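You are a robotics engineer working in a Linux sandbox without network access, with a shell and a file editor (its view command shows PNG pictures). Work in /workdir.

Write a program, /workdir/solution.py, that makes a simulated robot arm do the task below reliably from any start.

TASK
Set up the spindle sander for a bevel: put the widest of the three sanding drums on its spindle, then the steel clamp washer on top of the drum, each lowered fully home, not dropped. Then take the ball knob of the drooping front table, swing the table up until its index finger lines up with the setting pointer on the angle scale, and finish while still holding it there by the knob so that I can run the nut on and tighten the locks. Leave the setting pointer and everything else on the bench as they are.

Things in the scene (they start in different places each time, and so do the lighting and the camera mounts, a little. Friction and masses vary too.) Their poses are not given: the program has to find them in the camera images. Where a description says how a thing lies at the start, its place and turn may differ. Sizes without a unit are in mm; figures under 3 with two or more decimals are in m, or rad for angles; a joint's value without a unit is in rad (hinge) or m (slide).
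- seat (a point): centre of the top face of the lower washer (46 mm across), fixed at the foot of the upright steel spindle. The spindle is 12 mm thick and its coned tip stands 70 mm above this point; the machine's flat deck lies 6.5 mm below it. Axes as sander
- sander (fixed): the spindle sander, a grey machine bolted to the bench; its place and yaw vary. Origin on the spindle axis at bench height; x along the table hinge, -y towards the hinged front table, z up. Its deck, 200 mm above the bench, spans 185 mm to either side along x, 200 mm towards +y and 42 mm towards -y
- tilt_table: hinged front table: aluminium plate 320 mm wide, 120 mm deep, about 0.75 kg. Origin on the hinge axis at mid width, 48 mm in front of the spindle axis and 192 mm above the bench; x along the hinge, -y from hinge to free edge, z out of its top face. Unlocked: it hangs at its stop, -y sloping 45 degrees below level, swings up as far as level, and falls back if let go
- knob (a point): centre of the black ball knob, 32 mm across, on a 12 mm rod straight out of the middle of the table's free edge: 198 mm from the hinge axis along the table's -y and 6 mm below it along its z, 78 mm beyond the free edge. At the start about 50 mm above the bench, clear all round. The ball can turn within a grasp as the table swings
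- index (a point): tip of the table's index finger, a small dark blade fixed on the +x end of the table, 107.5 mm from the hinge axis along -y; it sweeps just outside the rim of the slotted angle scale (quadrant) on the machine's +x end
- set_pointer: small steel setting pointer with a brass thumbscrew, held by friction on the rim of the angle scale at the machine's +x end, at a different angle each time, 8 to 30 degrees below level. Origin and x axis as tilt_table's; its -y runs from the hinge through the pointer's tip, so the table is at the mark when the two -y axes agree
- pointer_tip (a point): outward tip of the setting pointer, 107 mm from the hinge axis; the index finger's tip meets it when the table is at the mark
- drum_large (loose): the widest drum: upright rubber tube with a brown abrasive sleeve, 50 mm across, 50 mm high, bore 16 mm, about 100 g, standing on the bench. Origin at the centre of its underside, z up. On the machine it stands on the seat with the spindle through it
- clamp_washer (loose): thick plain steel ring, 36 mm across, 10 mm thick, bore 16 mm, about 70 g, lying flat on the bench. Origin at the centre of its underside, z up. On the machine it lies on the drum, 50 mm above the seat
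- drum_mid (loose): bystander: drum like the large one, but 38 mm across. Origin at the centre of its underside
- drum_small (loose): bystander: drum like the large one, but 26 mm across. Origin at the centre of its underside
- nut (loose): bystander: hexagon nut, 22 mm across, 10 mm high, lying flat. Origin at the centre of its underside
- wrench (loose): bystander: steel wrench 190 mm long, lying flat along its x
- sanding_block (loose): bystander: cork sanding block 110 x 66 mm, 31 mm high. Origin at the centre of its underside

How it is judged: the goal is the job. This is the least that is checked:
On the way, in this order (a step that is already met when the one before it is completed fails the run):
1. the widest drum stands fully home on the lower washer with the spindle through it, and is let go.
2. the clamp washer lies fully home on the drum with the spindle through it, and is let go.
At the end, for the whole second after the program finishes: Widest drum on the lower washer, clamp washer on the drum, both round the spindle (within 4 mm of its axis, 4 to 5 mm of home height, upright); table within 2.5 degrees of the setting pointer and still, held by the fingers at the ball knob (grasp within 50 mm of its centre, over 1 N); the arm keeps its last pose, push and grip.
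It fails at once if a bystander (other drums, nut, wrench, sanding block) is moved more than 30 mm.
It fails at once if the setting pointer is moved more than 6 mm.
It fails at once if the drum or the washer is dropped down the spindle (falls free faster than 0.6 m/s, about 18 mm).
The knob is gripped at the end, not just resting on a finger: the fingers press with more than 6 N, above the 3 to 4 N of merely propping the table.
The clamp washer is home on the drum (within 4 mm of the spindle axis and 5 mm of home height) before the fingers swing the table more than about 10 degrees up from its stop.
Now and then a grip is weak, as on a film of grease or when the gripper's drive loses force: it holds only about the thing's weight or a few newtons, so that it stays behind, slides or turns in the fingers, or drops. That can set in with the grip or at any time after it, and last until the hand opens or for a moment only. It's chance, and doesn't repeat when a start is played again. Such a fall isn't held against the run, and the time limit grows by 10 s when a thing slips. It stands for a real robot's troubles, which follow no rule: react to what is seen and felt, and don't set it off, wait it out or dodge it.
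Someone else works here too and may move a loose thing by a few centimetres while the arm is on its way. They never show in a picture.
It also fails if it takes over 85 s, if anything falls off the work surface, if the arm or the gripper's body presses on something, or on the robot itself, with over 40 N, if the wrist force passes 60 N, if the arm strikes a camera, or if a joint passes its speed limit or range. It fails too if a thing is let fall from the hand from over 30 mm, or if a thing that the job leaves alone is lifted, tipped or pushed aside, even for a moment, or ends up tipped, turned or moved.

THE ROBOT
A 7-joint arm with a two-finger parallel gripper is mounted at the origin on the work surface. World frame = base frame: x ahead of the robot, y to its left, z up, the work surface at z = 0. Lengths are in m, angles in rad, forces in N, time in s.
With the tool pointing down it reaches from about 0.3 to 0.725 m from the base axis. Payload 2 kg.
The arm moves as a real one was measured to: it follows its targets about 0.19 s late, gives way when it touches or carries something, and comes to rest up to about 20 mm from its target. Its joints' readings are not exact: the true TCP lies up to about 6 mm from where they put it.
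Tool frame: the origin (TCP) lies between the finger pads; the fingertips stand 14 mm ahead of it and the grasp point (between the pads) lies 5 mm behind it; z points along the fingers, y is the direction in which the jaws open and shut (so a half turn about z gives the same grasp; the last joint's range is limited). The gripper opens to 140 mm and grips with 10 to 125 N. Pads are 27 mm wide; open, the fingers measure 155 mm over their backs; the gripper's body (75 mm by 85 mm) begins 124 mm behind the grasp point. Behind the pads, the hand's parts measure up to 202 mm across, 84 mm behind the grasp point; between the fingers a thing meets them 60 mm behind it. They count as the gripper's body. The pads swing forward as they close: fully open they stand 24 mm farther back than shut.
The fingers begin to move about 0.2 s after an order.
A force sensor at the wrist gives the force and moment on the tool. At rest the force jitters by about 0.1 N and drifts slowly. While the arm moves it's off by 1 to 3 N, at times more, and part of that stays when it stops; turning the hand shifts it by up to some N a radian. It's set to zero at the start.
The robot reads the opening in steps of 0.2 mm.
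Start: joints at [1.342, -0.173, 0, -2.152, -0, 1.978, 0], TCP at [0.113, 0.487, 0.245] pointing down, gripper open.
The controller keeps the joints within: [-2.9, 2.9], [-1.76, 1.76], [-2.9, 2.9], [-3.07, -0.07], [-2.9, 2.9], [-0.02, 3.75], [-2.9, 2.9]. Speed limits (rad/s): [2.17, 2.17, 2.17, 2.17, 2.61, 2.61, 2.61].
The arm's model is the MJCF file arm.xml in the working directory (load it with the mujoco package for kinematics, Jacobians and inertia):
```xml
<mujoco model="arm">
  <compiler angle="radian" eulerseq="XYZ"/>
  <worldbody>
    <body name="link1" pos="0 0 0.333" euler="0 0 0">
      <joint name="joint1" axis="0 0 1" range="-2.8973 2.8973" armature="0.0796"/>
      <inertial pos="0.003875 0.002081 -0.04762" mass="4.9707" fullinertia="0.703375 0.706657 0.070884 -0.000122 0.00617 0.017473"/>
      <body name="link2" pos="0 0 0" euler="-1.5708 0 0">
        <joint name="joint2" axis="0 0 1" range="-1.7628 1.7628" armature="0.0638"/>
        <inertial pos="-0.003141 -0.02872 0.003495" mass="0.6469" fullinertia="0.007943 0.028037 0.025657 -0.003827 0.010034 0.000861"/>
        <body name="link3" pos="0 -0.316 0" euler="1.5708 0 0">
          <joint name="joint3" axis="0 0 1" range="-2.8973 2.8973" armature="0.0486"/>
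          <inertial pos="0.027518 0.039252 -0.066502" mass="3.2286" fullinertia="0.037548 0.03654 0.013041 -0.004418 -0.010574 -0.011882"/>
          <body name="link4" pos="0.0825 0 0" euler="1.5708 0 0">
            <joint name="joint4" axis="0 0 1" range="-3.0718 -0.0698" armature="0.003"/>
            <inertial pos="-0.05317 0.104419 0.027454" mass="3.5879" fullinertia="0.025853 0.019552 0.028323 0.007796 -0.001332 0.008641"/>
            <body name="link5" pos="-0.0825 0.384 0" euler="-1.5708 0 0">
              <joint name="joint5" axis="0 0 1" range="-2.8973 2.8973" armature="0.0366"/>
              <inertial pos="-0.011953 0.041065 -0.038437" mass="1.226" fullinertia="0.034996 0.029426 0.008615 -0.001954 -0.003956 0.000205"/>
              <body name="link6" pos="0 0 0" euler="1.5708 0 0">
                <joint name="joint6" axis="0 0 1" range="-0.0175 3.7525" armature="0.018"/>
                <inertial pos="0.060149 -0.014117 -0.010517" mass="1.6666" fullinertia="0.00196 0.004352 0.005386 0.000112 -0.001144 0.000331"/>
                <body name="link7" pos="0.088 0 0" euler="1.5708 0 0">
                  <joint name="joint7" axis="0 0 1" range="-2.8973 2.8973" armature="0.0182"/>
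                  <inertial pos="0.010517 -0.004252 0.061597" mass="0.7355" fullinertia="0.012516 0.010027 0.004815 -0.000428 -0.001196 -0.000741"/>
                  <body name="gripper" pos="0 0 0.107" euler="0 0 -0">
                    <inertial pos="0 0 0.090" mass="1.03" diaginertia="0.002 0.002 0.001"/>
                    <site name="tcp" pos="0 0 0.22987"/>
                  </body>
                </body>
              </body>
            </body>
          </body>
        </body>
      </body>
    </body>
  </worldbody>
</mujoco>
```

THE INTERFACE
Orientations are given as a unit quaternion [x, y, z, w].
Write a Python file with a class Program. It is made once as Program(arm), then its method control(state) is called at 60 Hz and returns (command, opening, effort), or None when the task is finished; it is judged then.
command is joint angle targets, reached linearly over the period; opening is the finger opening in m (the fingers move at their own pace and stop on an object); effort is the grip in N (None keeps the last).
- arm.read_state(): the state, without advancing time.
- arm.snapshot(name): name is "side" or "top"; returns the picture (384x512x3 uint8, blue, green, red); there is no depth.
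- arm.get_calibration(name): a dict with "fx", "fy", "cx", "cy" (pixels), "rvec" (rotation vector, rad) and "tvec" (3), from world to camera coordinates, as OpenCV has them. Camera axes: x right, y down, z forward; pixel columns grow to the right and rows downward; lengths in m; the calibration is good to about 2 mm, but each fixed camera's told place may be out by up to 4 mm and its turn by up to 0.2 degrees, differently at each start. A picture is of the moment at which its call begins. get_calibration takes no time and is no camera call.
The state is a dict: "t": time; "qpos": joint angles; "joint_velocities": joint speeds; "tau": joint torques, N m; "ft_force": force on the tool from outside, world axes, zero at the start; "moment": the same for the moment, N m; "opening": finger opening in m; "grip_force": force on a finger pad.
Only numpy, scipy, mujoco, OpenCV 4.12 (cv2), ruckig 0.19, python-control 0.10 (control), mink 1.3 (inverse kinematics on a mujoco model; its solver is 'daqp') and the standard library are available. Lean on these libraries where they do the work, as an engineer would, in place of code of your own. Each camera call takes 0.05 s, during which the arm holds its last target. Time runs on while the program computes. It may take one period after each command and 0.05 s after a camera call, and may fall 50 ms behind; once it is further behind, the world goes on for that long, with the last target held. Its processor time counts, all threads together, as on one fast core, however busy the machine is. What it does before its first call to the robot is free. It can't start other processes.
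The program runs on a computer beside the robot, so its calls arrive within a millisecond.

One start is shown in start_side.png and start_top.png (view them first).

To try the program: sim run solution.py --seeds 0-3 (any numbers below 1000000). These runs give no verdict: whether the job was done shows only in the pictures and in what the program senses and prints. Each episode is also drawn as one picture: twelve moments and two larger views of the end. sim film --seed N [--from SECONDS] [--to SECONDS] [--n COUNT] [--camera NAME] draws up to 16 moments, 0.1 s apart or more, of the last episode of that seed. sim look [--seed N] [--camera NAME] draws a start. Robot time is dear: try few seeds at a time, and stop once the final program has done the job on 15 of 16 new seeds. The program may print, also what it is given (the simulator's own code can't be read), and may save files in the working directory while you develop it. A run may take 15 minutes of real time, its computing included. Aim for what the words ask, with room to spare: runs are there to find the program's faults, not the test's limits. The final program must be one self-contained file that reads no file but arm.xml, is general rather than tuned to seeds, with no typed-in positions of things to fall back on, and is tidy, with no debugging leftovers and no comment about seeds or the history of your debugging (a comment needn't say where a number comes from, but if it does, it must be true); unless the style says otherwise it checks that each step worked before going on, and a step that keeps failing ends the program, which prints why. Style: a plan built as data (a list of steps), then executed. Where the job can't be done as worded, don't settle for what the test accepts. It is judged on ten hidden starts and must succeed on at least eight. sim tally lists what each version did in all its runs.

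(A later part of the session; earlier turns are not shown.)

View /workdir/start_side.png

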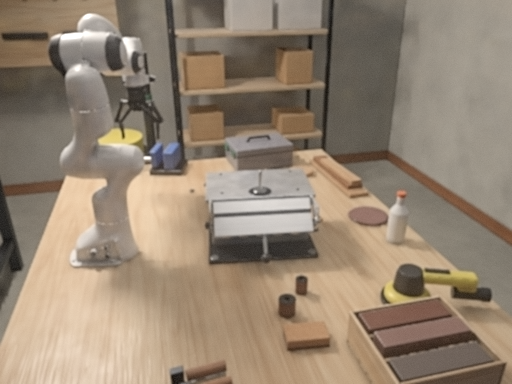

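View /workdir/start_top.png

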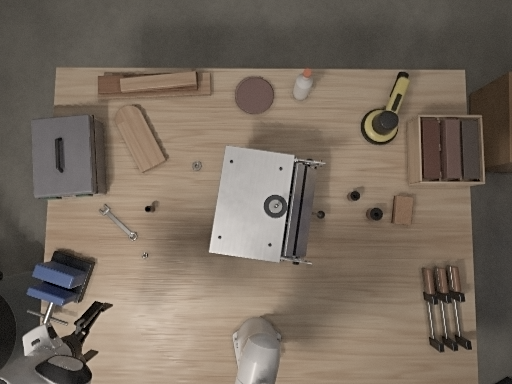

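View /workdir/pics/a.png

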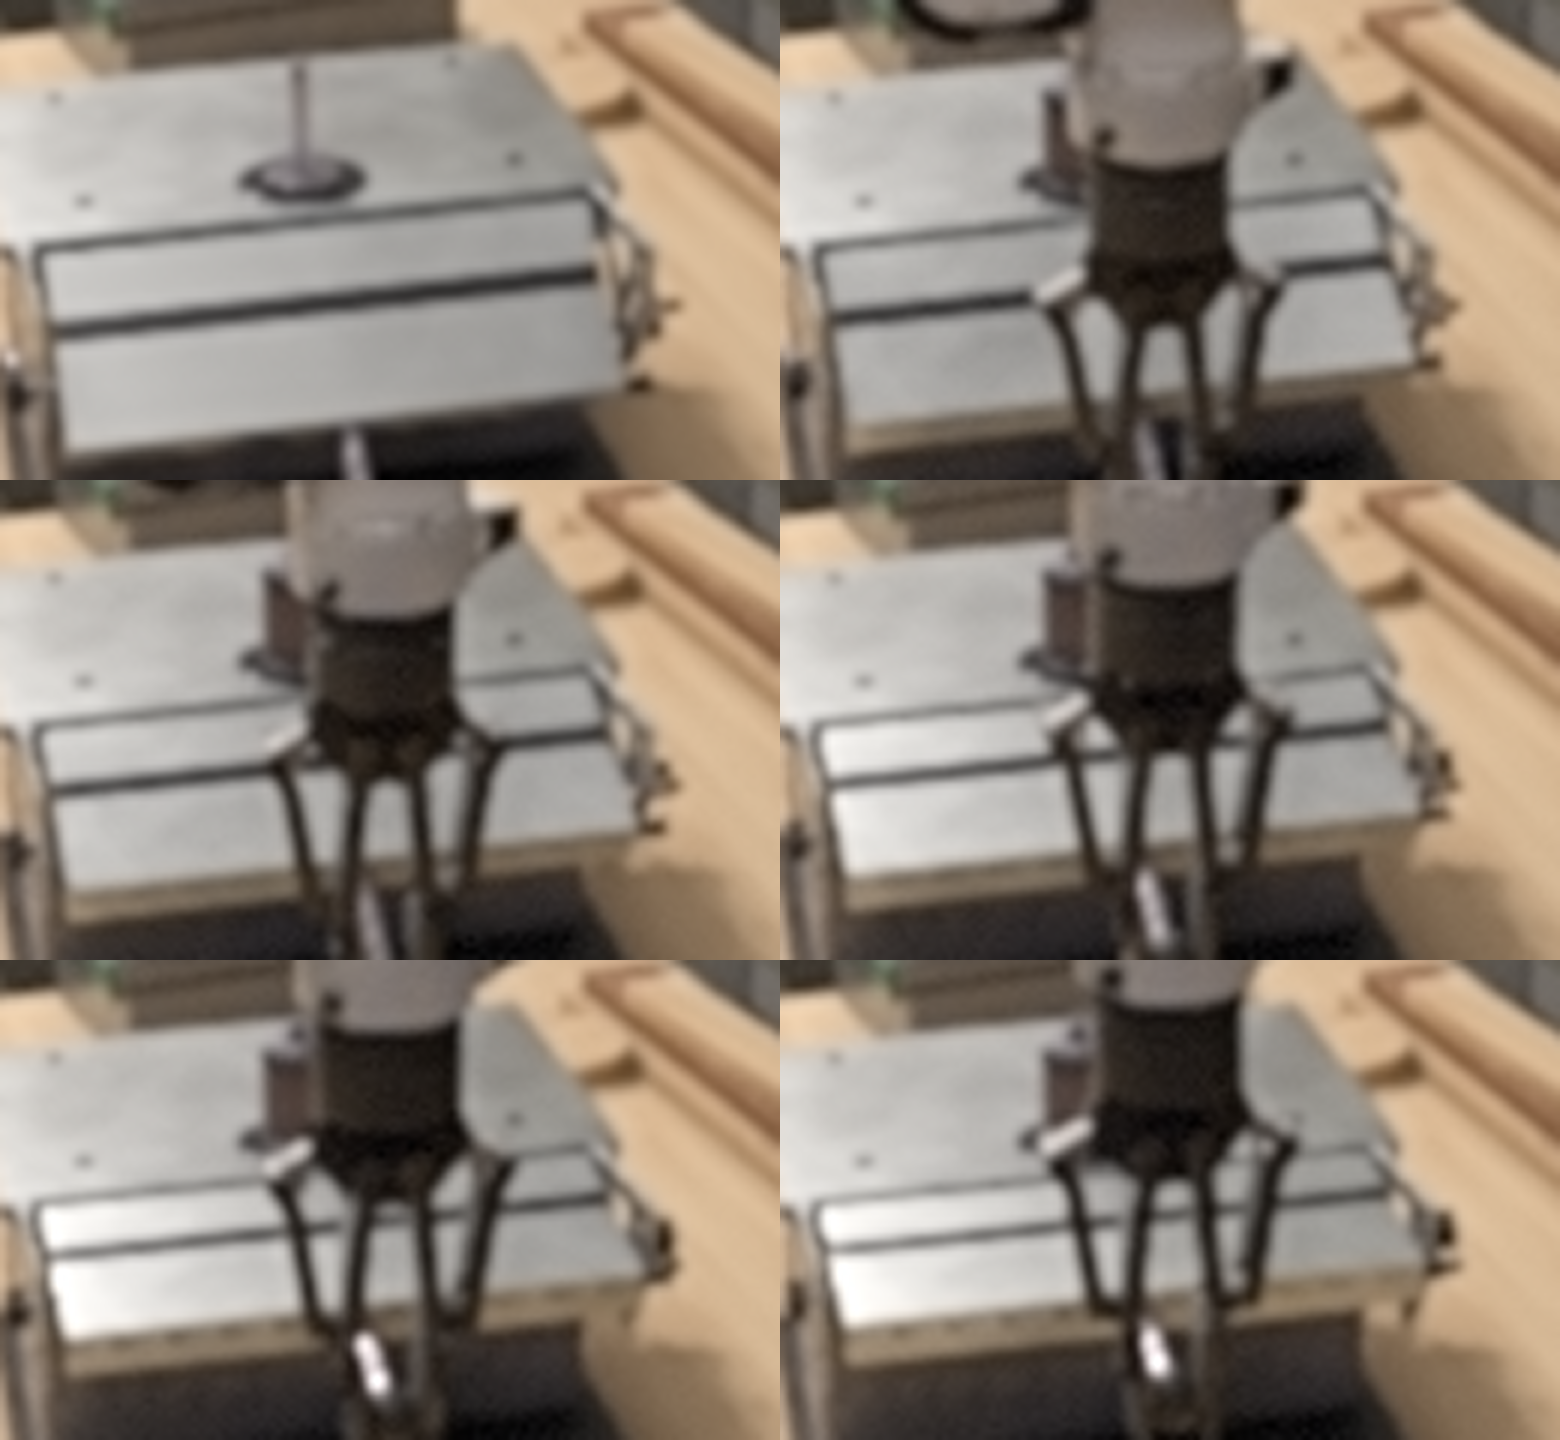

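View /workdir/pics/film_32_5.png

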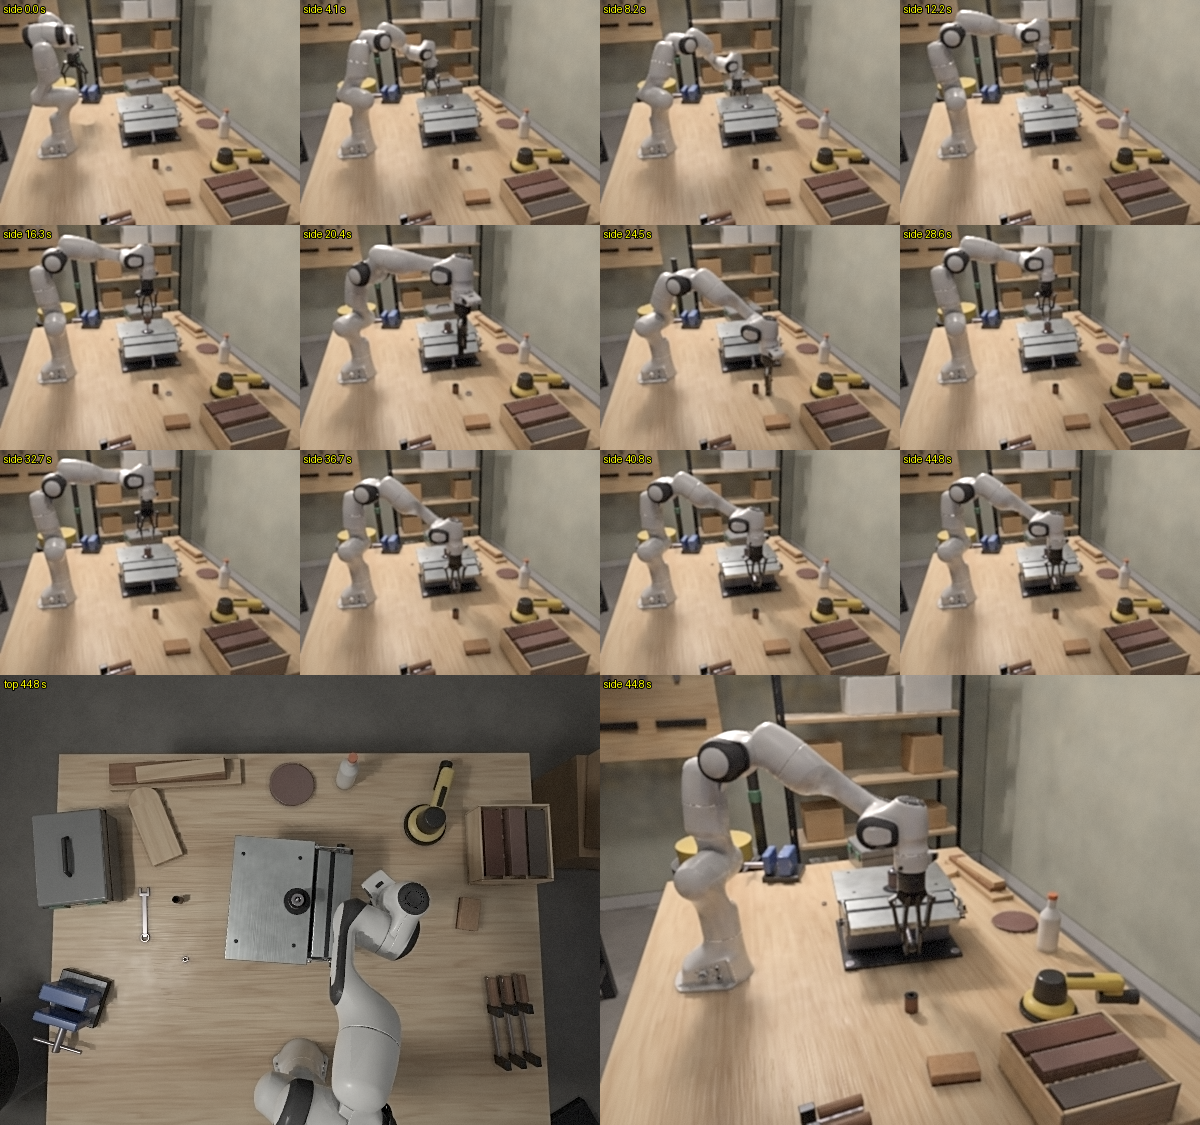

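```bash
cd /workdir; cat > q1.py <<'E'
from lib import *
S=pickle.load(open('data/S.pk','rb'))
def slot_offset(cam,g,s,xs,angle=STOP_ANGLE):
    ys=SLOT_Y+spread(.022,.0005)
    pr=cam.sample(g,s.on_table(grid(xs,ys,[TABLE_FACE]).reshape(len(xs),-1,3),angle),cv2.INTER_CUBIC)
    pr=cv2.GaussianBlur(pr,(0,0),4,sigmaY=1.5);i=pr[:,5:-5].argmin(1)+5;r=np.arange(len(xs));a,b,c=pr[r,i-1],pr[r,i],pr[r,i+1]
    return ys[i]+.00025*(a-c)/(a-2*b+c)
def align(cam,im,s):
    g=im.mean(2);xs=np.linspace(-.14,.14,57);n=compass(60);n=n[abs(n[:,0])>.8]
    for it in range(3):
        k=np.polyfit(xs,slot_offset(cam,g,s,xs),1);at=lambda y:cam.project(s.on_table([.17,y,TABLE_FACE]))
        cam.centre=cam.centre+[0,(at(np.polyval(k,.17))-at(SLOT_Y))[1]]
        dx=spread(.014,.00025);P=lambda r:s.world(n*r+DECK_Z*UP+dx[:,None,None]*[1,0,0])
        sc=cam.sample(g,P(.047),cv2.INTER_CUBIC).mean(1)-cam.sample(g,P(.033),cv2.INTER_CUBIC).mean(1)
        cam.centre=cam.centre+[(cam.project(s.world([dx[sc.argmax()],0,.2]))-cam.project(s.world([0,0,.2])))[0],0]
def get(k):
    d=pickle.load(open(f'data/g{k}.pkl','rb'));s=Sander(*S[k]);side=np.mean(d['side'],0).astype('f4');cs=Camera(d['side_cal']);align(cs,side,s)
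    return s,cs,side,Camera(d['top_cal']),np.mean(d['top'],0).astype('f4')
def cyl(s,xs,th,r):
    X,T=np.meshgrid(xs,np.radians(th));return s.world(np.stack([X,-.048-r*np.cos(T),.192-r*np.sin(T)],-1))
if __name__=='__main__':
    r=float(sys.argv[1]);A=[];TH=np.arange(-5,45,.25)
    for k in range(28):
        s,cs,side,ct,top=get(k);xs=np.arange(.15,.22,.0005)
        a=cs.sample(side,cyl(s,xs,TH,r),cv2.INTER_CUBIC);w=(xs>.188)&(xs<.197);p=np.log(a[:,w]).mean(1);sc=np.linalg.norm(p[24:-24]-.5*(p[:-48]+p[48:]),axis=1);th=TH[24+sc.argmax()]
        b=ct.sample(top,s.on_table(grid(xs,-np.arange(.07,.13,.0005),[0]).reshape(len(xs),-1,3).transpose(1,0,2),np.radians(th)),cv2.INTER_CUBIC)
        a=a*190/np.percentile(a,80);b=b*150/np.median(b[:,-30:]);o=np.vstack([a,b]).clip(0,255).astype('u1')
        cv2.line(o,(120,int((th+5)*4)),(140,int((th+5)*4)),(0,0,255));cv2.putText(o,'%d %.1f'%(k,th),(60,14),0,.5,(255,0,0),1)
        for q in(.09,.1,.11): cv2.line(o,(110,200+int((q-.07)*2000)),(140,200+int((q-.07)*2000)),(0,0,255))
        for q in(.18,.19,.2): cv2.line(o,(int((q-.15)*2000),310),(int((q-.15)*2000),320),(0,0,255))
        A.append(o)
    A+=[A[0]*0]*2
    cv2.imwrite('pics/a.png',cv2.resize(np.vstack([np.hstack(A[i:i+10]) for i in range(0,30,10)]),None,fx=1.3,fy=1.3))
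E
python q1.py .1
```

View /workdir/pics/a.png

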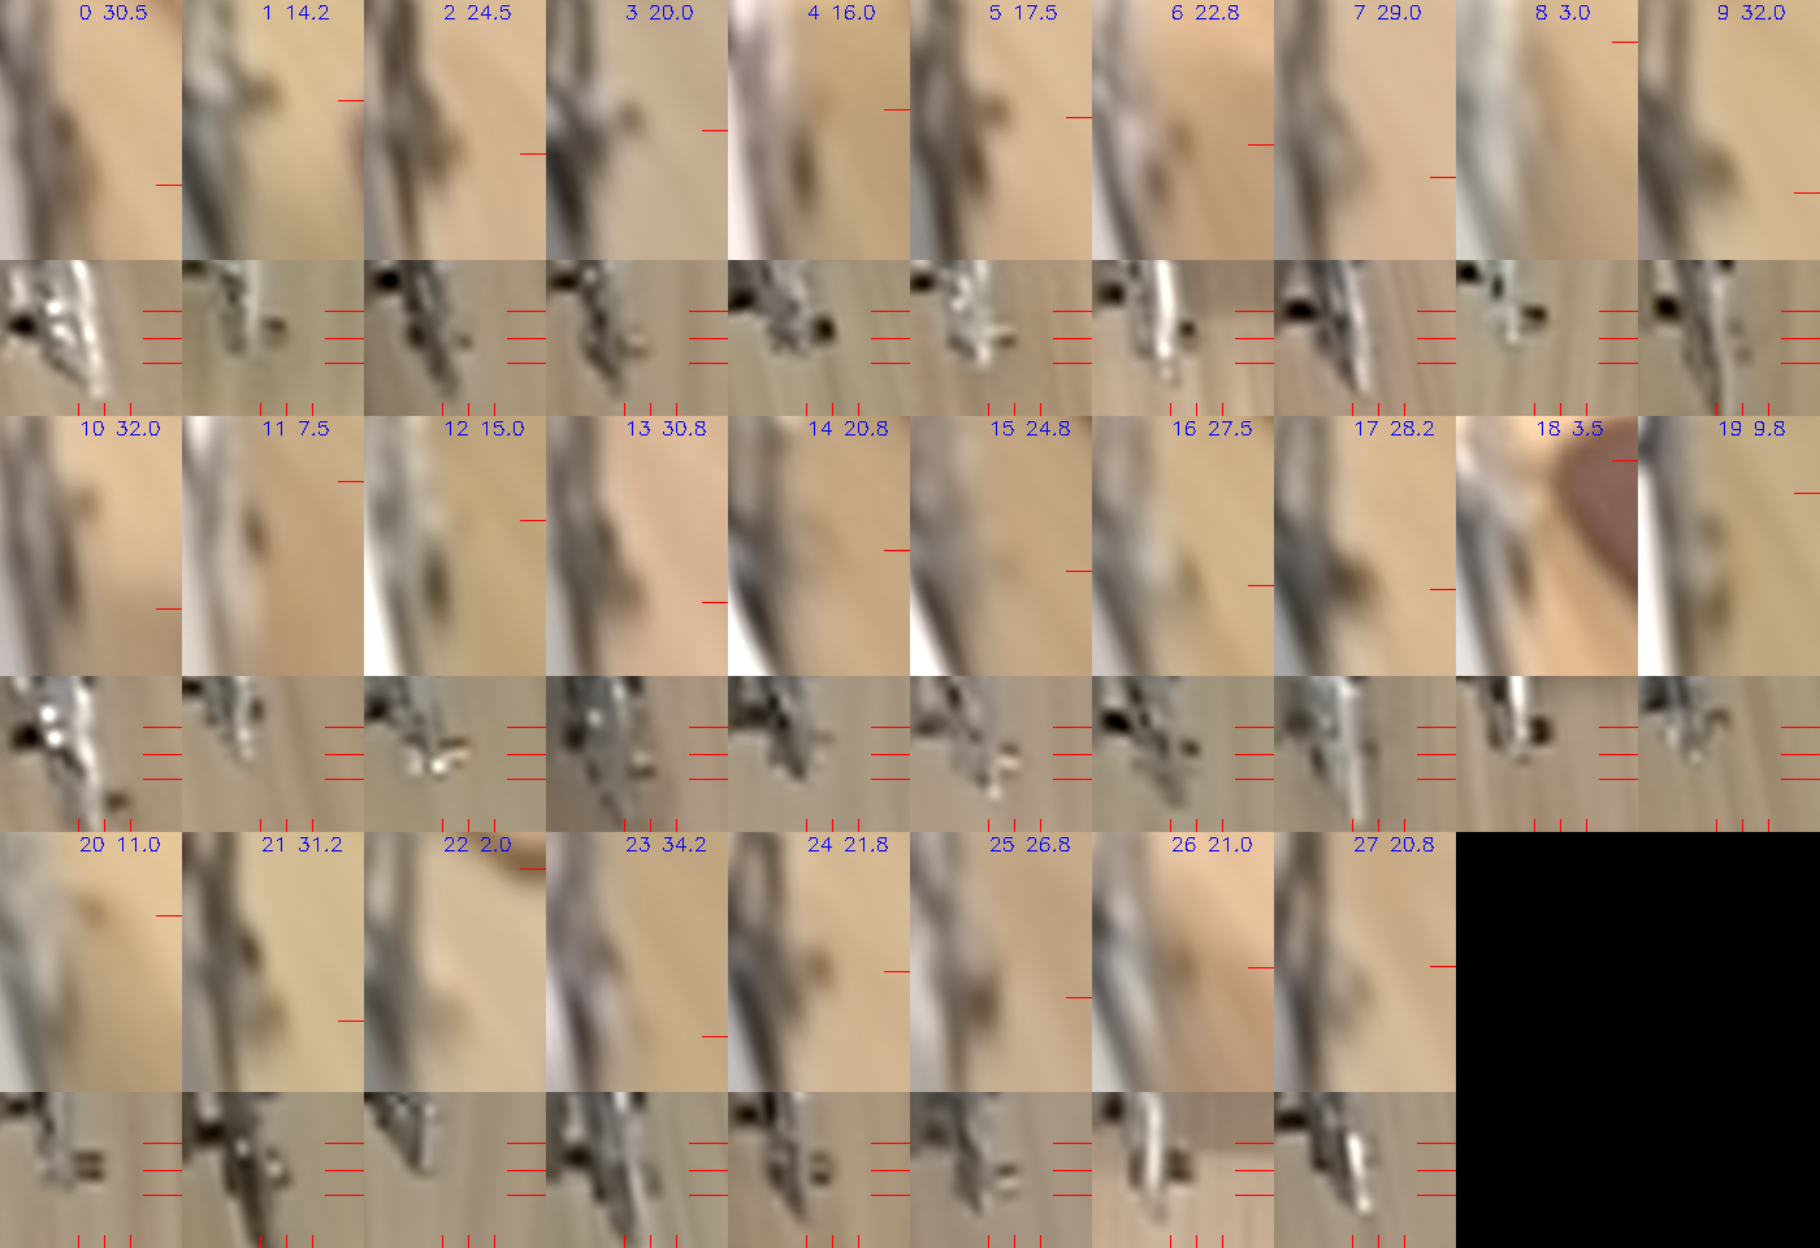

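```bash
cd /workdir; sed -i 's/range(8)/range(16 if n=="side" else 4)/' grab.py; sim run grab.py --seeds 28-55 > log.txt; python - <<'E'
import re,os
t=open('log.txt').read()
for s,k in re.findall(r'seed (\d+):.*?printed:\s+(\d+)',t,re.S): os.rename(f'data/h{k}.pkl',f'data/g{s}.pkl')
E
cat > e1.py <<'E'
from lib import *
A=[];S={}
for k in sorted(int(f[6:-4]) for f in glob.glob('data/g*.pkl')):
    d=pickle.load(open(f'data/g{k}.pkl','rb'));im=np.mean(d['top'][:4],0).astype('f4');cam=Camera(d['top_cal'])
    s=find_sander(cam,im);v=TopView(cam,im,s,[]);S[k]=(*s.origin[:2],s.yaw);o=[];m=''
    for p in(DRUM,WASHER):
        f=v.find(p)
        if f is None: print(k,p.name,'missing');o.append(np.zeros((121,121,3),'u1'));continue
        pose,op=plan_grasp(s,v.distances(v.clutter(p,f)[0]),f,p.radius,0,np.arange(0,np.pi,.1),np.radians([0,-6,6,-12,12]))
        a=cam.sample(im,f+grid(-spread(.06,.001),-spread(.06,.001),[p.height]).reshape(121,121,3),cv2.INTER_CUBIC).clip(0,255).astype('u1')
        for sg in(1,-1):
            P=grid([-.0135,.0135],[sg*op/2,sg*(op/2+.0075)],[0])[[0,1,3,2]]@hand_axes(*pose[3:]).T
            cv2.polylines(a,[(60-P[:,[1,0]]*1e3).round().astype('i4')],1,(0,255,0) if pose[4]==0 else (0,0,255))
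        cv2.putText(a,str(k),(0,12),0,.4,(255,0,0));o.append(a)
    A.append(np.vstack(o))
pickle.dump(S,open('data/S.pk','wb'))
cv2.imwrite('pics/a.png',np.vstack([np.hstack(A[i:i+14]) for i in range(0,len(A),14)]))
E
python e1.py
```

View /workdir/pics/a.png

```text
52 drum missing
```

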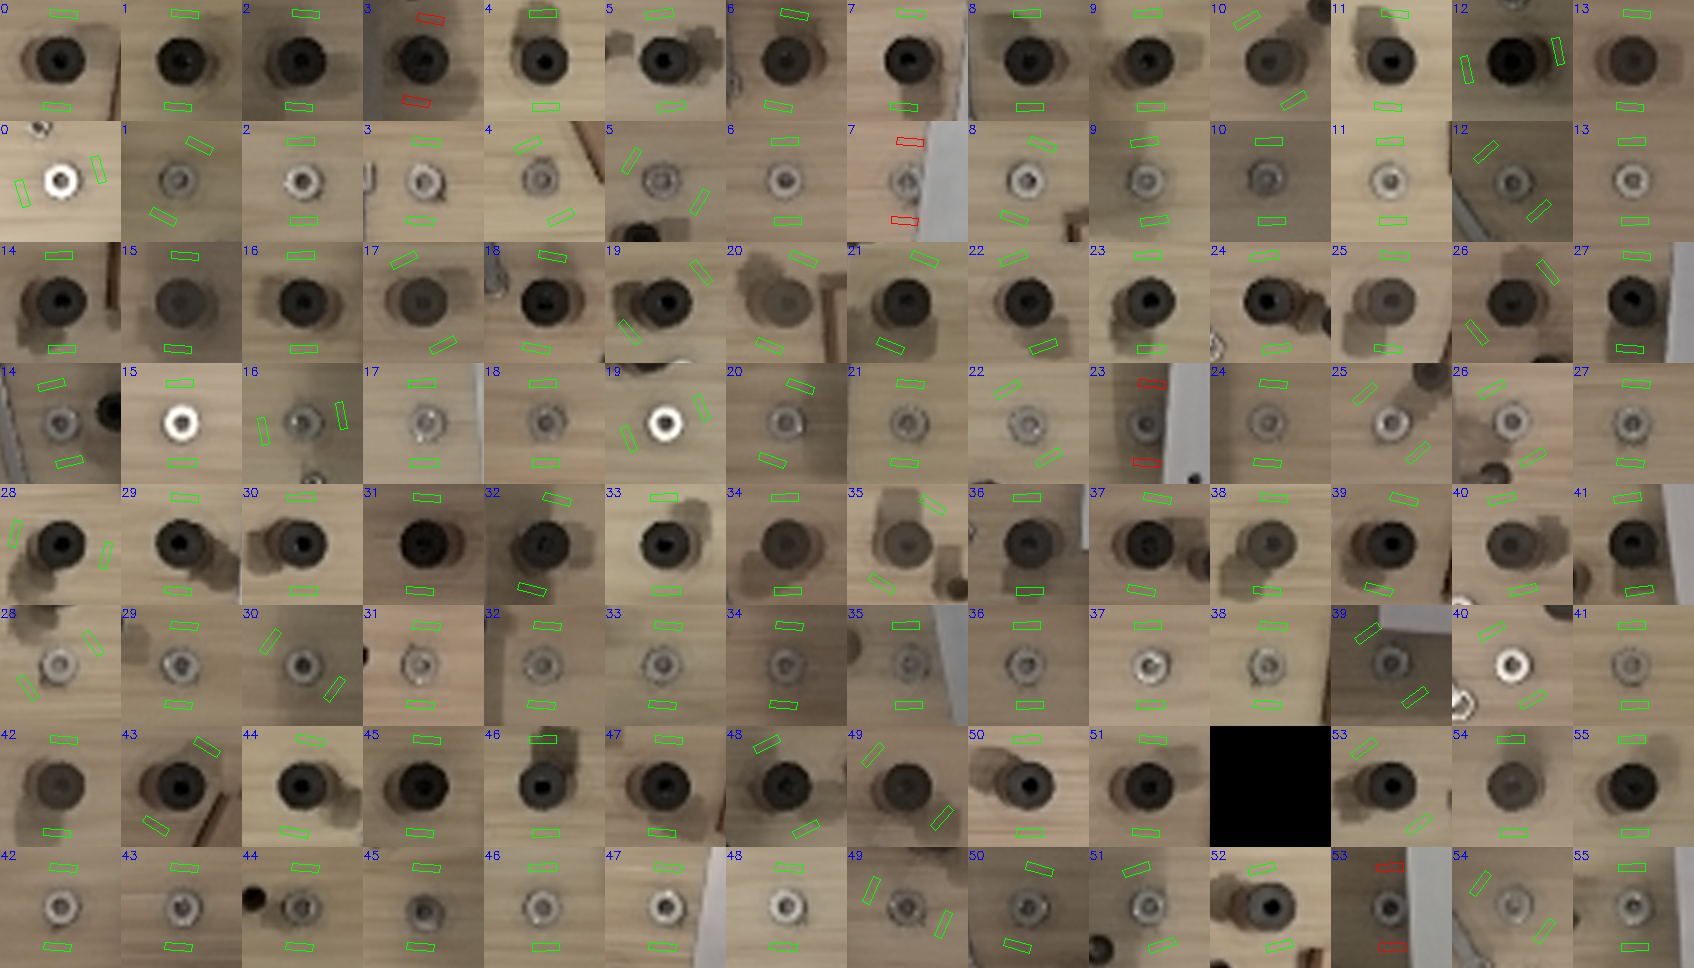

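```bash
cd /workdir; python - <<'E'
s=open('src/b_vision.py').read()
s=s.replace('''        return self.round_vote(np.tanh((outside - inside) / 0.4) - 0.5 * np.minimum(uneven, 0.6), *rims)
''','''        votes = np.tanh((outside - inside) / 0.4) - 0.5 * np.minimum(uneven, 0.6)
        # The bore of a wider drum has a sharp rim too, but rubber all round it instead of bench.
        bench = np.percentile(self.camera.sample(self.light, top.mean(0) + 0.04 * out), 50)
        return self.round_vote(votes, *rims) - np.clip(bench - np.percentile(outside, 80, axis=1) - 0.2, 0, 1) * 2
''')
open('src/b_vision.py','w').write(s)
E
cat > e4.py <<'E'
from lib import *
S=pickle.load(open('data/S.pk','rb'))
for k in S:
    d=pickle.load(open(f'data/g{k}.pkl','rb'));im=np.mean(d['top'][:2],0).astype('f4');cam=Camera(d['top_cal']);v=TopView(cam,im,Sander(*S[k]),[]);w=v.find(WASHER)
    print(k,*[' '.join('%.2f'%v.best_fit(v.drums[r],lambda c:v.rate_drum(c,q))[0] for q in DRUM_RADII)+' |' if r in v.drums else 'none' for r in DRUM_RADII],'%.2f'%v.best_fit(w,v.rate_washer)[0])
E
python e4.py
cat > gp.py <<'E'
from q1 import *
from scipy.special import ndtr,logsumexp,gammaln
from scipy.linalg import cho_factor,cho_solve,solve_triangular
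TH=np.radians(np.arange(3,36.01,.5))
def arc(s,x,r,th): return s.world(np.stack([x+0*th,HINGE[1]-r*np.cos(th),HINGE[2]-r*np.sin(th)],-1))
def patch(cam,im,s,reach):
    tr=cam.project(arc(s,.186,.1,TH));lo=np.floor(tr.min(0)-8).astype(int);hi=np.ceil(tr.max(0)+8).astype(int)
    px=grid(np.arange(lo[0],hi[0]),np.arange(lo[1],hi[1]),[0])[:,:2].astype(int)
    px=px[np.linalg.norm(px[:,None]-tr,axis=2).min(1)<reach]
    return px.astype(float),im[px[:,1],px[:,0]].astype(float)
def outside(cam,s,px,x,r,z):
    P=np.vstack([arc(s,x,r,np.radians(np.arange(0,56,5.))),s.world([[x,-.045,z],[x,HINGE[1]-r,z],[x-.05,-.045,z],[x-.05,-.045,.1]])])
    h=cv2.convexHull(cam.project(P).astype('f4'))[:,0].astype(float);e=np.roll(h,-1,0)-h;n=np.c_[e[:,1],-e[:,0]]/np.linalg.norm(e,axis=1)[:,None]
    n*=np.sign(((h-h.mean(0))*n).sum(1))[:,None]
    return ((px[:,None]-h)*n).sum(2).max(1)
def blob(cam,s,px,C,sx,sr,psf):
    c=cam.project(C);J=(cam.project(C.mean(0)+s.axes.T*1e-3)-cam.project(C.mean(0))).T*1e3
    V=J@np.diag([sx,sr,sr])**2@J.T+psf**2*np.eye(2);Vi=np.linalg.inv(V);d=px[None]-c[:,None];w=d@Vi
    G=np.exp(-.5*(w*d).sum(2));t=np.array([-J[1,0],J[0,0]]);t/=np.sqrt(t@Vi@t)
    return G,G*(w@t)
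DEF=dict(r=.1,x=.186,sx=.003,sr=.0024,psf=.9,xp=.175,rp=.103,zp=.198,xb=.176,rb=.101,ky=.07,kx=.184,kth=45,ks=.005,
 n=.004,w=.02,wa=8,wc=1.5,b=.05,bl=4,a=.2,al=3,ad=1.,k=.2,m=-.15,s=.15,g=.05,bd=.1,rough=.02,
 n1=.005,w1=.005,b1=.02,a1=.08,k1=.05,m1=.03,s1=.04,g1=.01,bd1=.03,rough1=.01)
LIN=dict(r=.001,x=.001,xp=.001,rp=.002,zp=.002,xb=.001,rb=.002,ky=.003,kx=.002,kth=2,m=.03,m1=.015)
def prep(cam,im,s):
    px,v=patch(cam,im,s,4.5);d=outside(cam,s,px,.175,.103,.198);px,v,d=px[d>-1],v[d>-1],d[d>-1]
    v=v/np.median(v[d>2],0);Y=np.c_[v.mean(1)-1,v[:,2]-v[:,0]]
    p=arc(s,.186,.1,TH[30:31])[0];p=cam.position+(p-cam.position)*cam.position[2]/(cam.position[2]-p[2])
    g=cam.project(p+[0,.01,0])-cam.project(p);g/=np.linalg.norm(g);D=px[:,None]-px
    return cam,s,px,Y,(D@g)**2,(D@[g[1],-g[0]])**2
def ll(P,pr,nu=6,full=False):
    cam,s,px,Y,A2,C2=pr;n=len(px);d=outside(cam,s,px,P['xp'],P['rp'],P['zp']);cov=ndtr(-d/P['psf']);D2=A2+C2;dd=(d[:,None]-d)**2
    H,Hg=blob(cam,s,px,arc(s,P['x'],P['r'],TH),P['sx'],P['sr'],P['psf']);B,_=blob(cam,s,px,arc(s,P['xb'],P['rb'],TH),.0015,.004,P['psf'])
    H=H*(1-cov);Hg=Hg*(1-cov)
    Kn,Kg=blob(cam,s,px,arc(s,P['kx'],P['ky'],np.radians([P['kth']])),.003,P['ks'],P['psf']);Kn=Kn[0]*(1-cov);Kg=Kg[0]*(1-cov)
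    e1=np.exp(-D2/2);Kw=np.exp(-np.sqrt(A2/P['wa']**2+C2/P['wc']**2));Kb=np.exp(-D2/2/P['bl']**2);Ka=np.outer(cov,cov)*(1+np.exp(-D2/2/P['al']**2-dd/2/P['ad']**2))
    Kk=np.outer(Kn,Kn)*(1+.3*np.exp(-D2/4))+.3*np.outer(Kg,Kg);Kr=np.outer(cov,cov)*np.exp(-D2/2/P['psf']**2);tot=0
    for c,u in enumerate(('','1')):
        K=P['n'+u]**2*(np.eye(n)+e1*P.get('nc'+u,.3))+P['w'+u]**2*Kw+P['b'+u]**2*Kb+P['a'+u]**2*Ka+P['k'+u]**2*Kk+P['rough'+u]**2*Kr+.001
        L=np.linalg.cholesky(K);Z=solve_triangular(L,np.c_[Y[:,c],H.T,Hg.T,B.T],lower=True,check_finite=False);m=len(TH);y=Z[:,0]
        F=np.stack([Z[:,1:m+1].T*P['s'+u],Z[:,m+1:2*m+1].T*P['g'+u],Z[:,2*m+1:].T*P['bd'+u]],1);r=y-Z[:,1:m+1].T*P['m'+u]
        G=F@F.transpose(0,2,1);b=(F@r[...,None]);rr=(r*r).sum(1)
        sc=np.exp(np.linspace(-1.6,2.4,15))[:,None];A=G+sc[...,None,None]*np.eye(3)
        Q=(rr-(b*np.linalg.solve(A,b[None]+0*sc[...,None,None])).sum((2,3)))/sc
        l=-.5*Q-.5*np.linalg.slogdet(A)[1]-.5*(n-3)*np.log(sc)-np.log(np.diag(L)).sum()-.5*(np.log(sc)/.7)**2
        tot=tot+logsumexp(l,0)
    return tot
def summ(l):
    p=np.exp(l-l.max());p/=p.sum();t=np.degrees(TH);m=p@t;return m,np.sqrt(p@(t-m)**2)
if __name__=='__main__':
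    D={}
    for k in S:
        s,cs,side,ct,top=get(k);D[k]=(prep(cs,side,s),prep(ct,top,s))
    pickle.dump([[ (vars(p[0]),(*p[1].origin[:2],p[1].yaw),*p[2:]) for p in D[k]] for k in D],open('data/prep.pk','wb'))
    t0=time.time()
    for k in range(28): print(k,len(D[k][0][2]),len(D[k][1][2]),np.round(summ(ll(DEF,D[k][0])),1),np.round(summ(ll(dict(DEF,psf=.6,n=.02,rough=.3),D[k][1])),1))
    print(time.time()-t0)
E
OMP_NUM_THREADS=1 OPENBLAS_NUM_THREADS=1 python gp.py
```

```text
0 0.91 0.24 0.19 | 0.34 0.91 0.64 | 0.11 0.29 0.88 | 1.53
1 0.91 0.12 0.09 | 0.32 0.89 0.66 | 0.18 0.35 0.91 | 0.98
2 0.83 0.26 -0.01 | 0.12 0.90 0.74 | 0.16 0.32 0.94 | 1.20
3 0.85 0.14 0.06 | 0.18 0.86 0.69 | 0.17 0.35 0.92 | 1.04
4 0.88 0.16 0.22 | 0.36 0.71 0.64 | 0.12 0.30 0.89 | 0.87
5 0.71 0.16 0.14 | 0.25 0.93 0.59 | 0.11 0.24 0.87 | 0.72
6 0.86 0.25 0.18 | 0.27 0.84 0.33 | 0.08 0.40 0.83 | 0.99
7 0.88 0.20 0.03 | 0.36 0.93 0.47 | 0.12 0.31 0.91 | 0.73
8 0.91 0.21 0.16 | 0.36 0.87 0.43 | 0.14 0.25 0.91 | 1.24
9 0.83 0.21 0.13 | 0.19 0.80 0.72 | 0.12 0.16 0.93 | 0.97
10 0.62 0.18 0.10 | 0.23 0.75 0.33 | 0.14 0.32 0.95 | 0.71
11 0.88 0.21 0.10 | 0.32 0.91 0.65 | 0.21 0.34 0.89 | 0.95
12 0.92 0.23 0.05 | 0.23 0.87 0.74 | 0.10 0.20 0.91 | 1.07
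13 0.85 0.25 0.14 | 0.18 0.67 0.46 | 0.08 0.24 0.75 | 1.23
14 0.81 0.21 0.24 | 0.27 0.82 0.62 | 0.15 0.31 0.85 | 1.24
15 0.59 0.18 0.11 | 0.28 0.75 0.36 | 0.13 0.27 0.71 | 1.55
16 0.87 0.21 0.04 | 0.18 0.78 0.70 | 0.09 0.19 0.83 | 0.99
17 0.82 0.17 0.15 | 0.13 0.66 0.43 | 0.15 0.28 0.89 | 0.81
18 0.91 0.17 0.20 | 0.32 0.93 0.63 | 0.11 0.42 0.91 | 1.02
19 0.75 0.21 0.17 | 0.27 0.54 0.30 | 0.14 0.27 0.83 | 1.56
20 0.44 0.17 0.11 | 0.40 0.93 0.53 | 0.17 0.23 0.76 | 1.14
21 0.88 0.22 0.16 | 0.30 0.91 0.46 | 0.11 0.23 0.75 | 0.88
22 0.92 0.20 0.03 | 0.29 0.87 0.69 | 0.13 0.24 0.92 | 0.91
23 0.81 0.22 0.14 | 0.35 0.89 0.74 | 0.16 0.27 0.89 | 1.04
24 0.68 0.21 0.17 | 0.16 0.78 0.64 | 0.13 0.31 0.93 | 0.88
25 0.63 0.23 0.13 | 0.32 0.72 0.43 | 0.12 0.22 0.74 | 1.18
26 0.86 0.26 0.30 | 0.29 0.88 0.36 | 0.18 0.34 0.84 | 1.13
27 0.78 0.21 0.13 | 0.31 0.80 0.65 | 0.13 0.32 0.87 | 1.11
28 0.84 0.26 -0.01 | 0.32 0.92 0.66 | 0.12 0.39 0.91 | 1.03
29 0.73 0.23 0.05 | 0.37 0.93 0.60 | 0.15 0.28 0.91 | 1.26
30 0.75 0.24 0.08 | 0.30 0.75 0.32 | 0.09 0.20 0.92 | 1.05
31 0.90 0.17 0.12 | 0.27 0.91 0.68 | 0.17 0.35 0.94 | 0.88
32 0.76 0.21 0.08 | 0.19 0.84 0.72 | 0.10 0.22 0.91 | 0.84
33 0.92 0.16 0.11 | 0.27 0.92 0.53 | 0.13 0.28 0.95 | 0.91
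34 0.75 0.18 0.14 | 0.17 0.76 0.36 | 0.10 0.18 0.76 | 0.91
35 0.73 0.20 0.17 | 0.25 0.79 0.33 | 0.15 0.36 0.81 | 0.66
36 0.80 0.16 0.17 | 0.32 0.78 0.43 | 0.15 0.40 0.84 | 1.09
37 0.92 0.19 0.23 | 0.16 0.86 0.62 | 0.07 0.17 0.90 | 1.08
38 0.67 0.19 0.10 | 0.25 0.83 0.40 | 0.11 0.19 0.85 | 0.95
39 0.76 0.21 0.20 | 0.34 0.88 0.56 | 0.18 0.29 0.95 | 1.09
40 0.67 0.21 0.11 | 0.23 0.87 0.34 | 0.14 0.32 0.92 | 1.41
41 0.81 0.18 0.09 | 0.35 0.92 0.46 | 0.17 0.27 0.74 | 0.84
42 0.78 0.18 0.14 | 0.34 0.83 0.28 | 0.13 0.29 0.82 | 1.15
43 0.88 0.29 0.15 | 0.27 0.87 0.67 | 0.15 0.36 0.94 | 1.17
44 0.89 0.23 0.05 | 0.20 0.88 0.66 | 0.11 0.33 0.95 | 0.82
45 0.90 0.27 0.19 | 0.30 0.94 0.46 | 0.18 0.31 0.89 | 0.65
46 0.65 0.15 0.01 | 0.30 0.90 0.55 | 0.13 0.34 0.88 | 1.05
47 0.91 0.14 0.05 | 0.30 0.91 0.63 | 0.14 0.39 0.91 | 1.33
48 0.87 0.20 0.14 | 0.24 0.90 0.64 | 0.11 0.25 0.90 | 1.03
49 0.82 0.13 0.12 | 0.25 0.79 0.44 | 0.09 0.09 0.88 | 0.75
50 0.63 0.23 0.15 | 0.25 0.86 0.60 | 0.13 0.23 0.89 | 1.14
51 0.92 0.22 0.08 | 0.17 0.86 0.73 | 0.09 0.25 0.88 | 1.07
52 0.42 0.19 0.25 | 0.19 0.92 0.56 | 0.11 0.27 0.82 | 1.12
53 0.79 0.21 0.04 | 0.23 0.90 0.60 | 0.09 0.18 0.92 | 1.12
54 0.75 0.17 0.06 | 0.36 0.62 0.41 | 0.13 0.32 0.80 | 0.94
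55 0.93 0.14 0.15 | 0.34 0.93 0.73 | 0.06 0.15 0.81 | 1.14
0 160 100 [31.2  0.3] [27.5  5.5]
1 160 116 [12.4  0.2] [18.4  0.3]
2 166 119 [24.8  0.2] [23.8  0.4]
3 163 125 [19.3  0.2] [15.3  1. ]
4 160 97 [27.1  0.3] [20.4  0.3]
5 158 110 [16.1  0.2] [15.5  0.7]
6 163 112 [22.4  0.3] [25.2  0.3]
7 158 108 [29.4  0.3] [21.9  1.3]
8 154 115 [15.   0.5] [19.4  0.3]
9 158 119 [29.9  0.2] [27.8  0.8]
10 159 109 [12.   0.2] [16.4  0.5]
11 162 110 [27.9  0.5] [29.6  0.4]
12 157 103 [26.3  0.3] [22.4  0.6]
13 160 115 [30.4  0.3] [24.9  0.8]
14 144 103 [29.3  0.8] [27.2  0.5]
15 150 102 [21.9  0.2] [27.2  0.6]
16 154 111 [24.7  0.3] [29.4  0.3]
17 160 115 [26.   0.1] [30.   0.5]
18 161 116 [14.7  2.5] [16.5  0.3]
19 161 106 [31.4  0.3] [30.5  0.3]
20 157 118 [10.   0.4] [12.3  0.8]
21 171 122 [31.6  0.3] [29.4  0.4]
22 155 110 [30.   0.6] [15.5  0.6]
23 161 111 [29.1  0.4] [31.   0.4]
24 164 119 [21.7  0.3] [20.7  0.5]
25 163 113 [27.   0.2] [27.   0.6]
26 159 126 [20.8  0.3] [21.3  0.4]
27 164 113 [27.4  0.2] [25.  2.]
0.5243487358093262
```

```bash
cd /workdir; python - <<'E'
s=open('src/b_vision.py').read()
s=s.replace('''        votes = np.tanh((outside - inside) / 0.4) - 0.5''','''        greyer = np.subtract(*(self.camera.sample(self.grey, rim) for rim in rims))
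        votes = np.tanh((outside - inside + 0.4 * np.clip(greyer, 0, 0.6)) / 0.45) - 0.5''')
open('src/b_vision.py','w').write(s)
E
python e4.py | awk '{print $1,$2,$3,"|",$6,$7,$8}' | sort -k2 -n | head -8
cat > fit.py <<'E'
from gp import *
from scipy.optimize import minimize
from multiprocessing import Pool
import os
def mk(p):
    c=Camera.__new__(Camera);c.__dict__.update(p[0]);return (c,Sander(*p[1]),*p[2:])
D=[[mk(p) for p in d] for d in pickle.load(open('data/prep.pk','rb'))]
P0=pickle.load(open('data/hyp.pk','rb')) if os.path.exists('data/hyp.pk') else [dict(DEF,nc=.3,nc1=1.),dict(DEF,psf=.6,n=.02,rough=.3,s=.3,g=.2,nc=.3,nc1=1.)]
names=[(v,k) for v in(0,1) for k in P0[0] if (v,k)!=(1,'r')]
def un(x):
    P=[dict(p) for p in P0]
    for (v,k),a in zip(names,x): P[v][k]=P0[v][k]+a*LIN[k] if k in LIN else P0[v][k]*np.exp(.3*a)
    P[1]['r']=P[0]['r'];return P
def L(a): return np.array([ll(a[1],d[a[0]]) for d in D])
tot=lambda a,b:-logsumexp(a+b,1).sum()
def fg(x):
    P=un(x);jobs=[(0,P[0]),(1,P[1])]+[(v,un(x+1e-3*e)[v]) for (v,k),e in zip(names,np.eye(len(x)))]+[(1,un(x+1e-3*np.eye(len(x))[0])[1])]
    R=pool.map(L,jobs);f=tot(R[0],R[1]);g=np.array([(tot(r,R[-1] if k=='r' else R[1-v])-f)/1e-3 for (v,k),r in zip(names,R[2:])])
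    return (f+.1*x@x)/50,(g+.2*x)/50
if __name__=='__main__':
    if len(sys.argv)>1:
      with Pool(4) as pool:
        r=minimize(fg,np.zeros(len(names)),jac=True,method='L-BFGS-B',bounds=[(-9,9)]*len(names),options=dict(maxiter=int(sys.argv[1]),maxcor=40));P0=un(r.x);print(r.fun*50);pickle.dump(P0,open('data/hyp.pk','wb'))
    for k in P0[0]: print('%s %.4g/%.4g;'%(k,P0[0][k],P0[1][k]),end=' ')
    A,B=L((0,P0[0])),L((1,P0[1]));print()
    for k in range(len(D)): print('%2d side %.1f±%.1f top %.1f±%.1f both %.1f±%.1f'%(k,*summ(A[k]),*summ(B[k]),*summ(A[k]+B[k])),end='\n' if k%2 else '   ||  ')
E
time OMP_NUM_THREADS=1 OPENBLAS_NUM_THREADS=1 python fit.py 60
```

```text
20 0.44 0.25 | 0.39 0.91 0.68
15 0.58 0.26 | 0.29 0.70 0.37
52 0.60 0.43 | 0.25 0.90 0.67
10 0.61 0.32 | 0.26 0.70 0.39
25 0.62 0.33 | 0.33 0.68 0.47
38 0.65 0.31 | 0.27 0.80 0.44
40 0.65 0.35 | 0.27 0.84 0.40
35 0.68 0.28 | 0.26 0.74 0.39
-117411.51760233243
r 0.09885/0.09885; x 0.1835/0.1852; sx 0.002868/0.0006815; sr 0.0002304/0.0001841; psf 1.197/0.7402; xp 0.1758/0.1789; rp 0.1041/0.121; zp 0.2038/0.2036; xb 0.1812/0.1761; rb 0.09797/0.1037; ky 0.07912/0.0702; kx 0.1808/0.184; kth 44.52/44.84; ks 0.005715/0.005177; n 0.0009523/0.006553; w 0.01275/0.04076; wa 11.53/119; wc 6.681/2.57; b 0.05372/0.02831; bl 2.707/3.709; a 0.1423/0.2156; al 2.112/6.14; ad 13.84/2.025; k 0.7879/0.2004; m -0.2042/-0.1968; s 0.159/0.9463; g 0.1233/1.247; bd 0.1277/0.1268; rough 0.03393/0.1714; n1 0.0009965/0.00252; w1 0.005202/0.01392; b1 0.02386/0.01316; a1 0.05945/0.06997; k1 0.3028/0.05041; m1 0.08605/0.09371; s1 0.05614/0.2755; g1 0.04452/0.1488; bd1 0.06073/0.03137; rough1 0.01291/0.0509; nc 0.4513/0.501; nc1 1.861/0.8144; 
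 0 side 30.1±1.0 top 32.0±4.6 both 30.4±1.1   ||   1 side 14.5±0.1 top 16.5±0.5 both 14.8±0.2
 2 side 23.5±0.4 top 22.1±1.4 both 23.5±0.3   ||   3 side 19.5±0.0 top 14.4±1.7 both 19.5±0.0
 4 side 15.6±0.6 top 16.8±0.5 both 16.3±0.4   ||   5 side 18.0±0.0 top 17.3±0.4 both 18.0±0.0
 6 side 22.3±0.5 top 25.0±2.3 both 22.5±0.5   ||   7 side 28.3±0.8 top 29.1±3.8 both 28.2±0.9
 8 side 20.4±0.6 top 18.5±0.4 both 19.1±0.3   ||   9 side 29.5±0.1 top 27.0±1.8 both 29.5±0.1
10 side 12.7±0.4 top 14.6±0.9 both 13.0±0.2   ||  11 side 27.1±9.6 top 31.0±2.7 both 31.9±2.0
12 side 16.2±0.4 top 17.2±0.4 both 16.7±0.3   ||  13 side 30.6±0.5 top 26.4±0.4 both 30.8±0.3
14 side 28.0±1.6 top 24.1±0.5 both 23.9±0.4   ||  15 side 21.7±0.2 top 23.0±0.6 both 21.9±0.2
16 side 25.3±0.2 top 26.8±0.8 both 25.5±0.2   ||  17 side 24.8±0.3 top 30.3±2.6 both 24.9±0.3
18 side 13.2±0.3 top 11.6±0.2 both 12.2±0.3   ||  19 side 33.2±2.3 top 29.8±0.8 both 30.3±0.7
20 side 9.5±0.3 top 8.4±2.2 both 9.0±0.2   ||  21 side 29.0±0.1 top 27.7±0.8 both 29.0±0.1
22 side 28.6±0.7 top 19.0±2.3 both 28.6±0.7   ||  23 side 31.7±0.4 top 28.7±1.5 both 31.5±0.4
24 side 20.5±0.1 top 19.6±1.4 both 20.5±0.1   ||  25 side 21.2±1.3 top 24.0±0.2 both 24.0±0.1
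26 side 20.4±0.3 top 16.3±1.3 both 20.0±0.2   ||  27 side 26.7±0.5 top 26.9±4.4 both 26.6±0.5
28 side 20.2±0.3 top 21.8±0.2 both 21.5±0.1   ||  29 side 9.9±0.6 top 10.2±0.3 both 10.1±0.2
30 side 27.4±0.3 top 25.7±4.5 both 27.4±0.3   ||  31 side 9.4±0.2 top 10.5±0.2 both 10.0±0.0
32 side 18.8±0.3 top 21.6±0.6 both 19.7±0.5   ||  33 side 18.2±0.3 top 16.8±1.1 both 18.1±0.2
34 side 27.0±0.1 top 26.8±0.7 both 27.0±0.1   ||  35 side 8.4±0.6 top 11.2±0.7 both 9.1±0.5
36 side 20.0±0.1 top 20.0±2.6 both 20.0±0.1   ||  37 side 20.0±0.1 top 25.6±5.6 both 20.0±0.1
38 side 10.5±0.0 top 17.3±0.5 both 10.5±0.0   ||  39 side 26.0±0.0 top 29.0±4.7 both 26.0±0.0
40 side 28.2±0.5 top 30.5±3.8 both 28.2±0.5   ||  41 side 15.5±0.0 top 18.2±0.3 both 15.5±0.0
42 side 24.1±0.5 top 28.3±5.8 both 24.1±0.5   ||  43 side 13.0±0.2 top 16.3±1.2 both 13.7±0.4
44 side 28.0±0.1 top 33.4±2.4 both 28.0±0.1   ||  45 side 26.2±0.3 top 28.8±4.1 both 26.2±0.3
46 side 11.9±0.4 top 10.8±0.6 both 11.5±0.2   ||  47 side 16.4±0.6 top 14.3±0.3 both 15.5±0.0
48 side 29.0±0.1 top 30.5±3.7 both 29.0±0.1   ||  49 side 9.4±0.2 top 8.7±0.3 both 9.0±0.1
50 side 23.5±0.4 top 28.5±3.1 both 23.5±0.4   ||  51 side 14.8±0.3 top 10.7±1.3 both 15.0±0.2
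52 side 31.6±0.5 top 32.6±2.1 both 31.6±0.5   ||  53 side 18.6±0.2 top 18.1±0.3 both 18.5±0.1
54 side 17.5±0.7 top 14.1±0.5 both 17.2±0.3   ||  55 side 14.0±0.1 top 9.7±0.6 both 14.0±0.1

real	12m2.546s
user	42m36.575s
sys	0m6.099s
```

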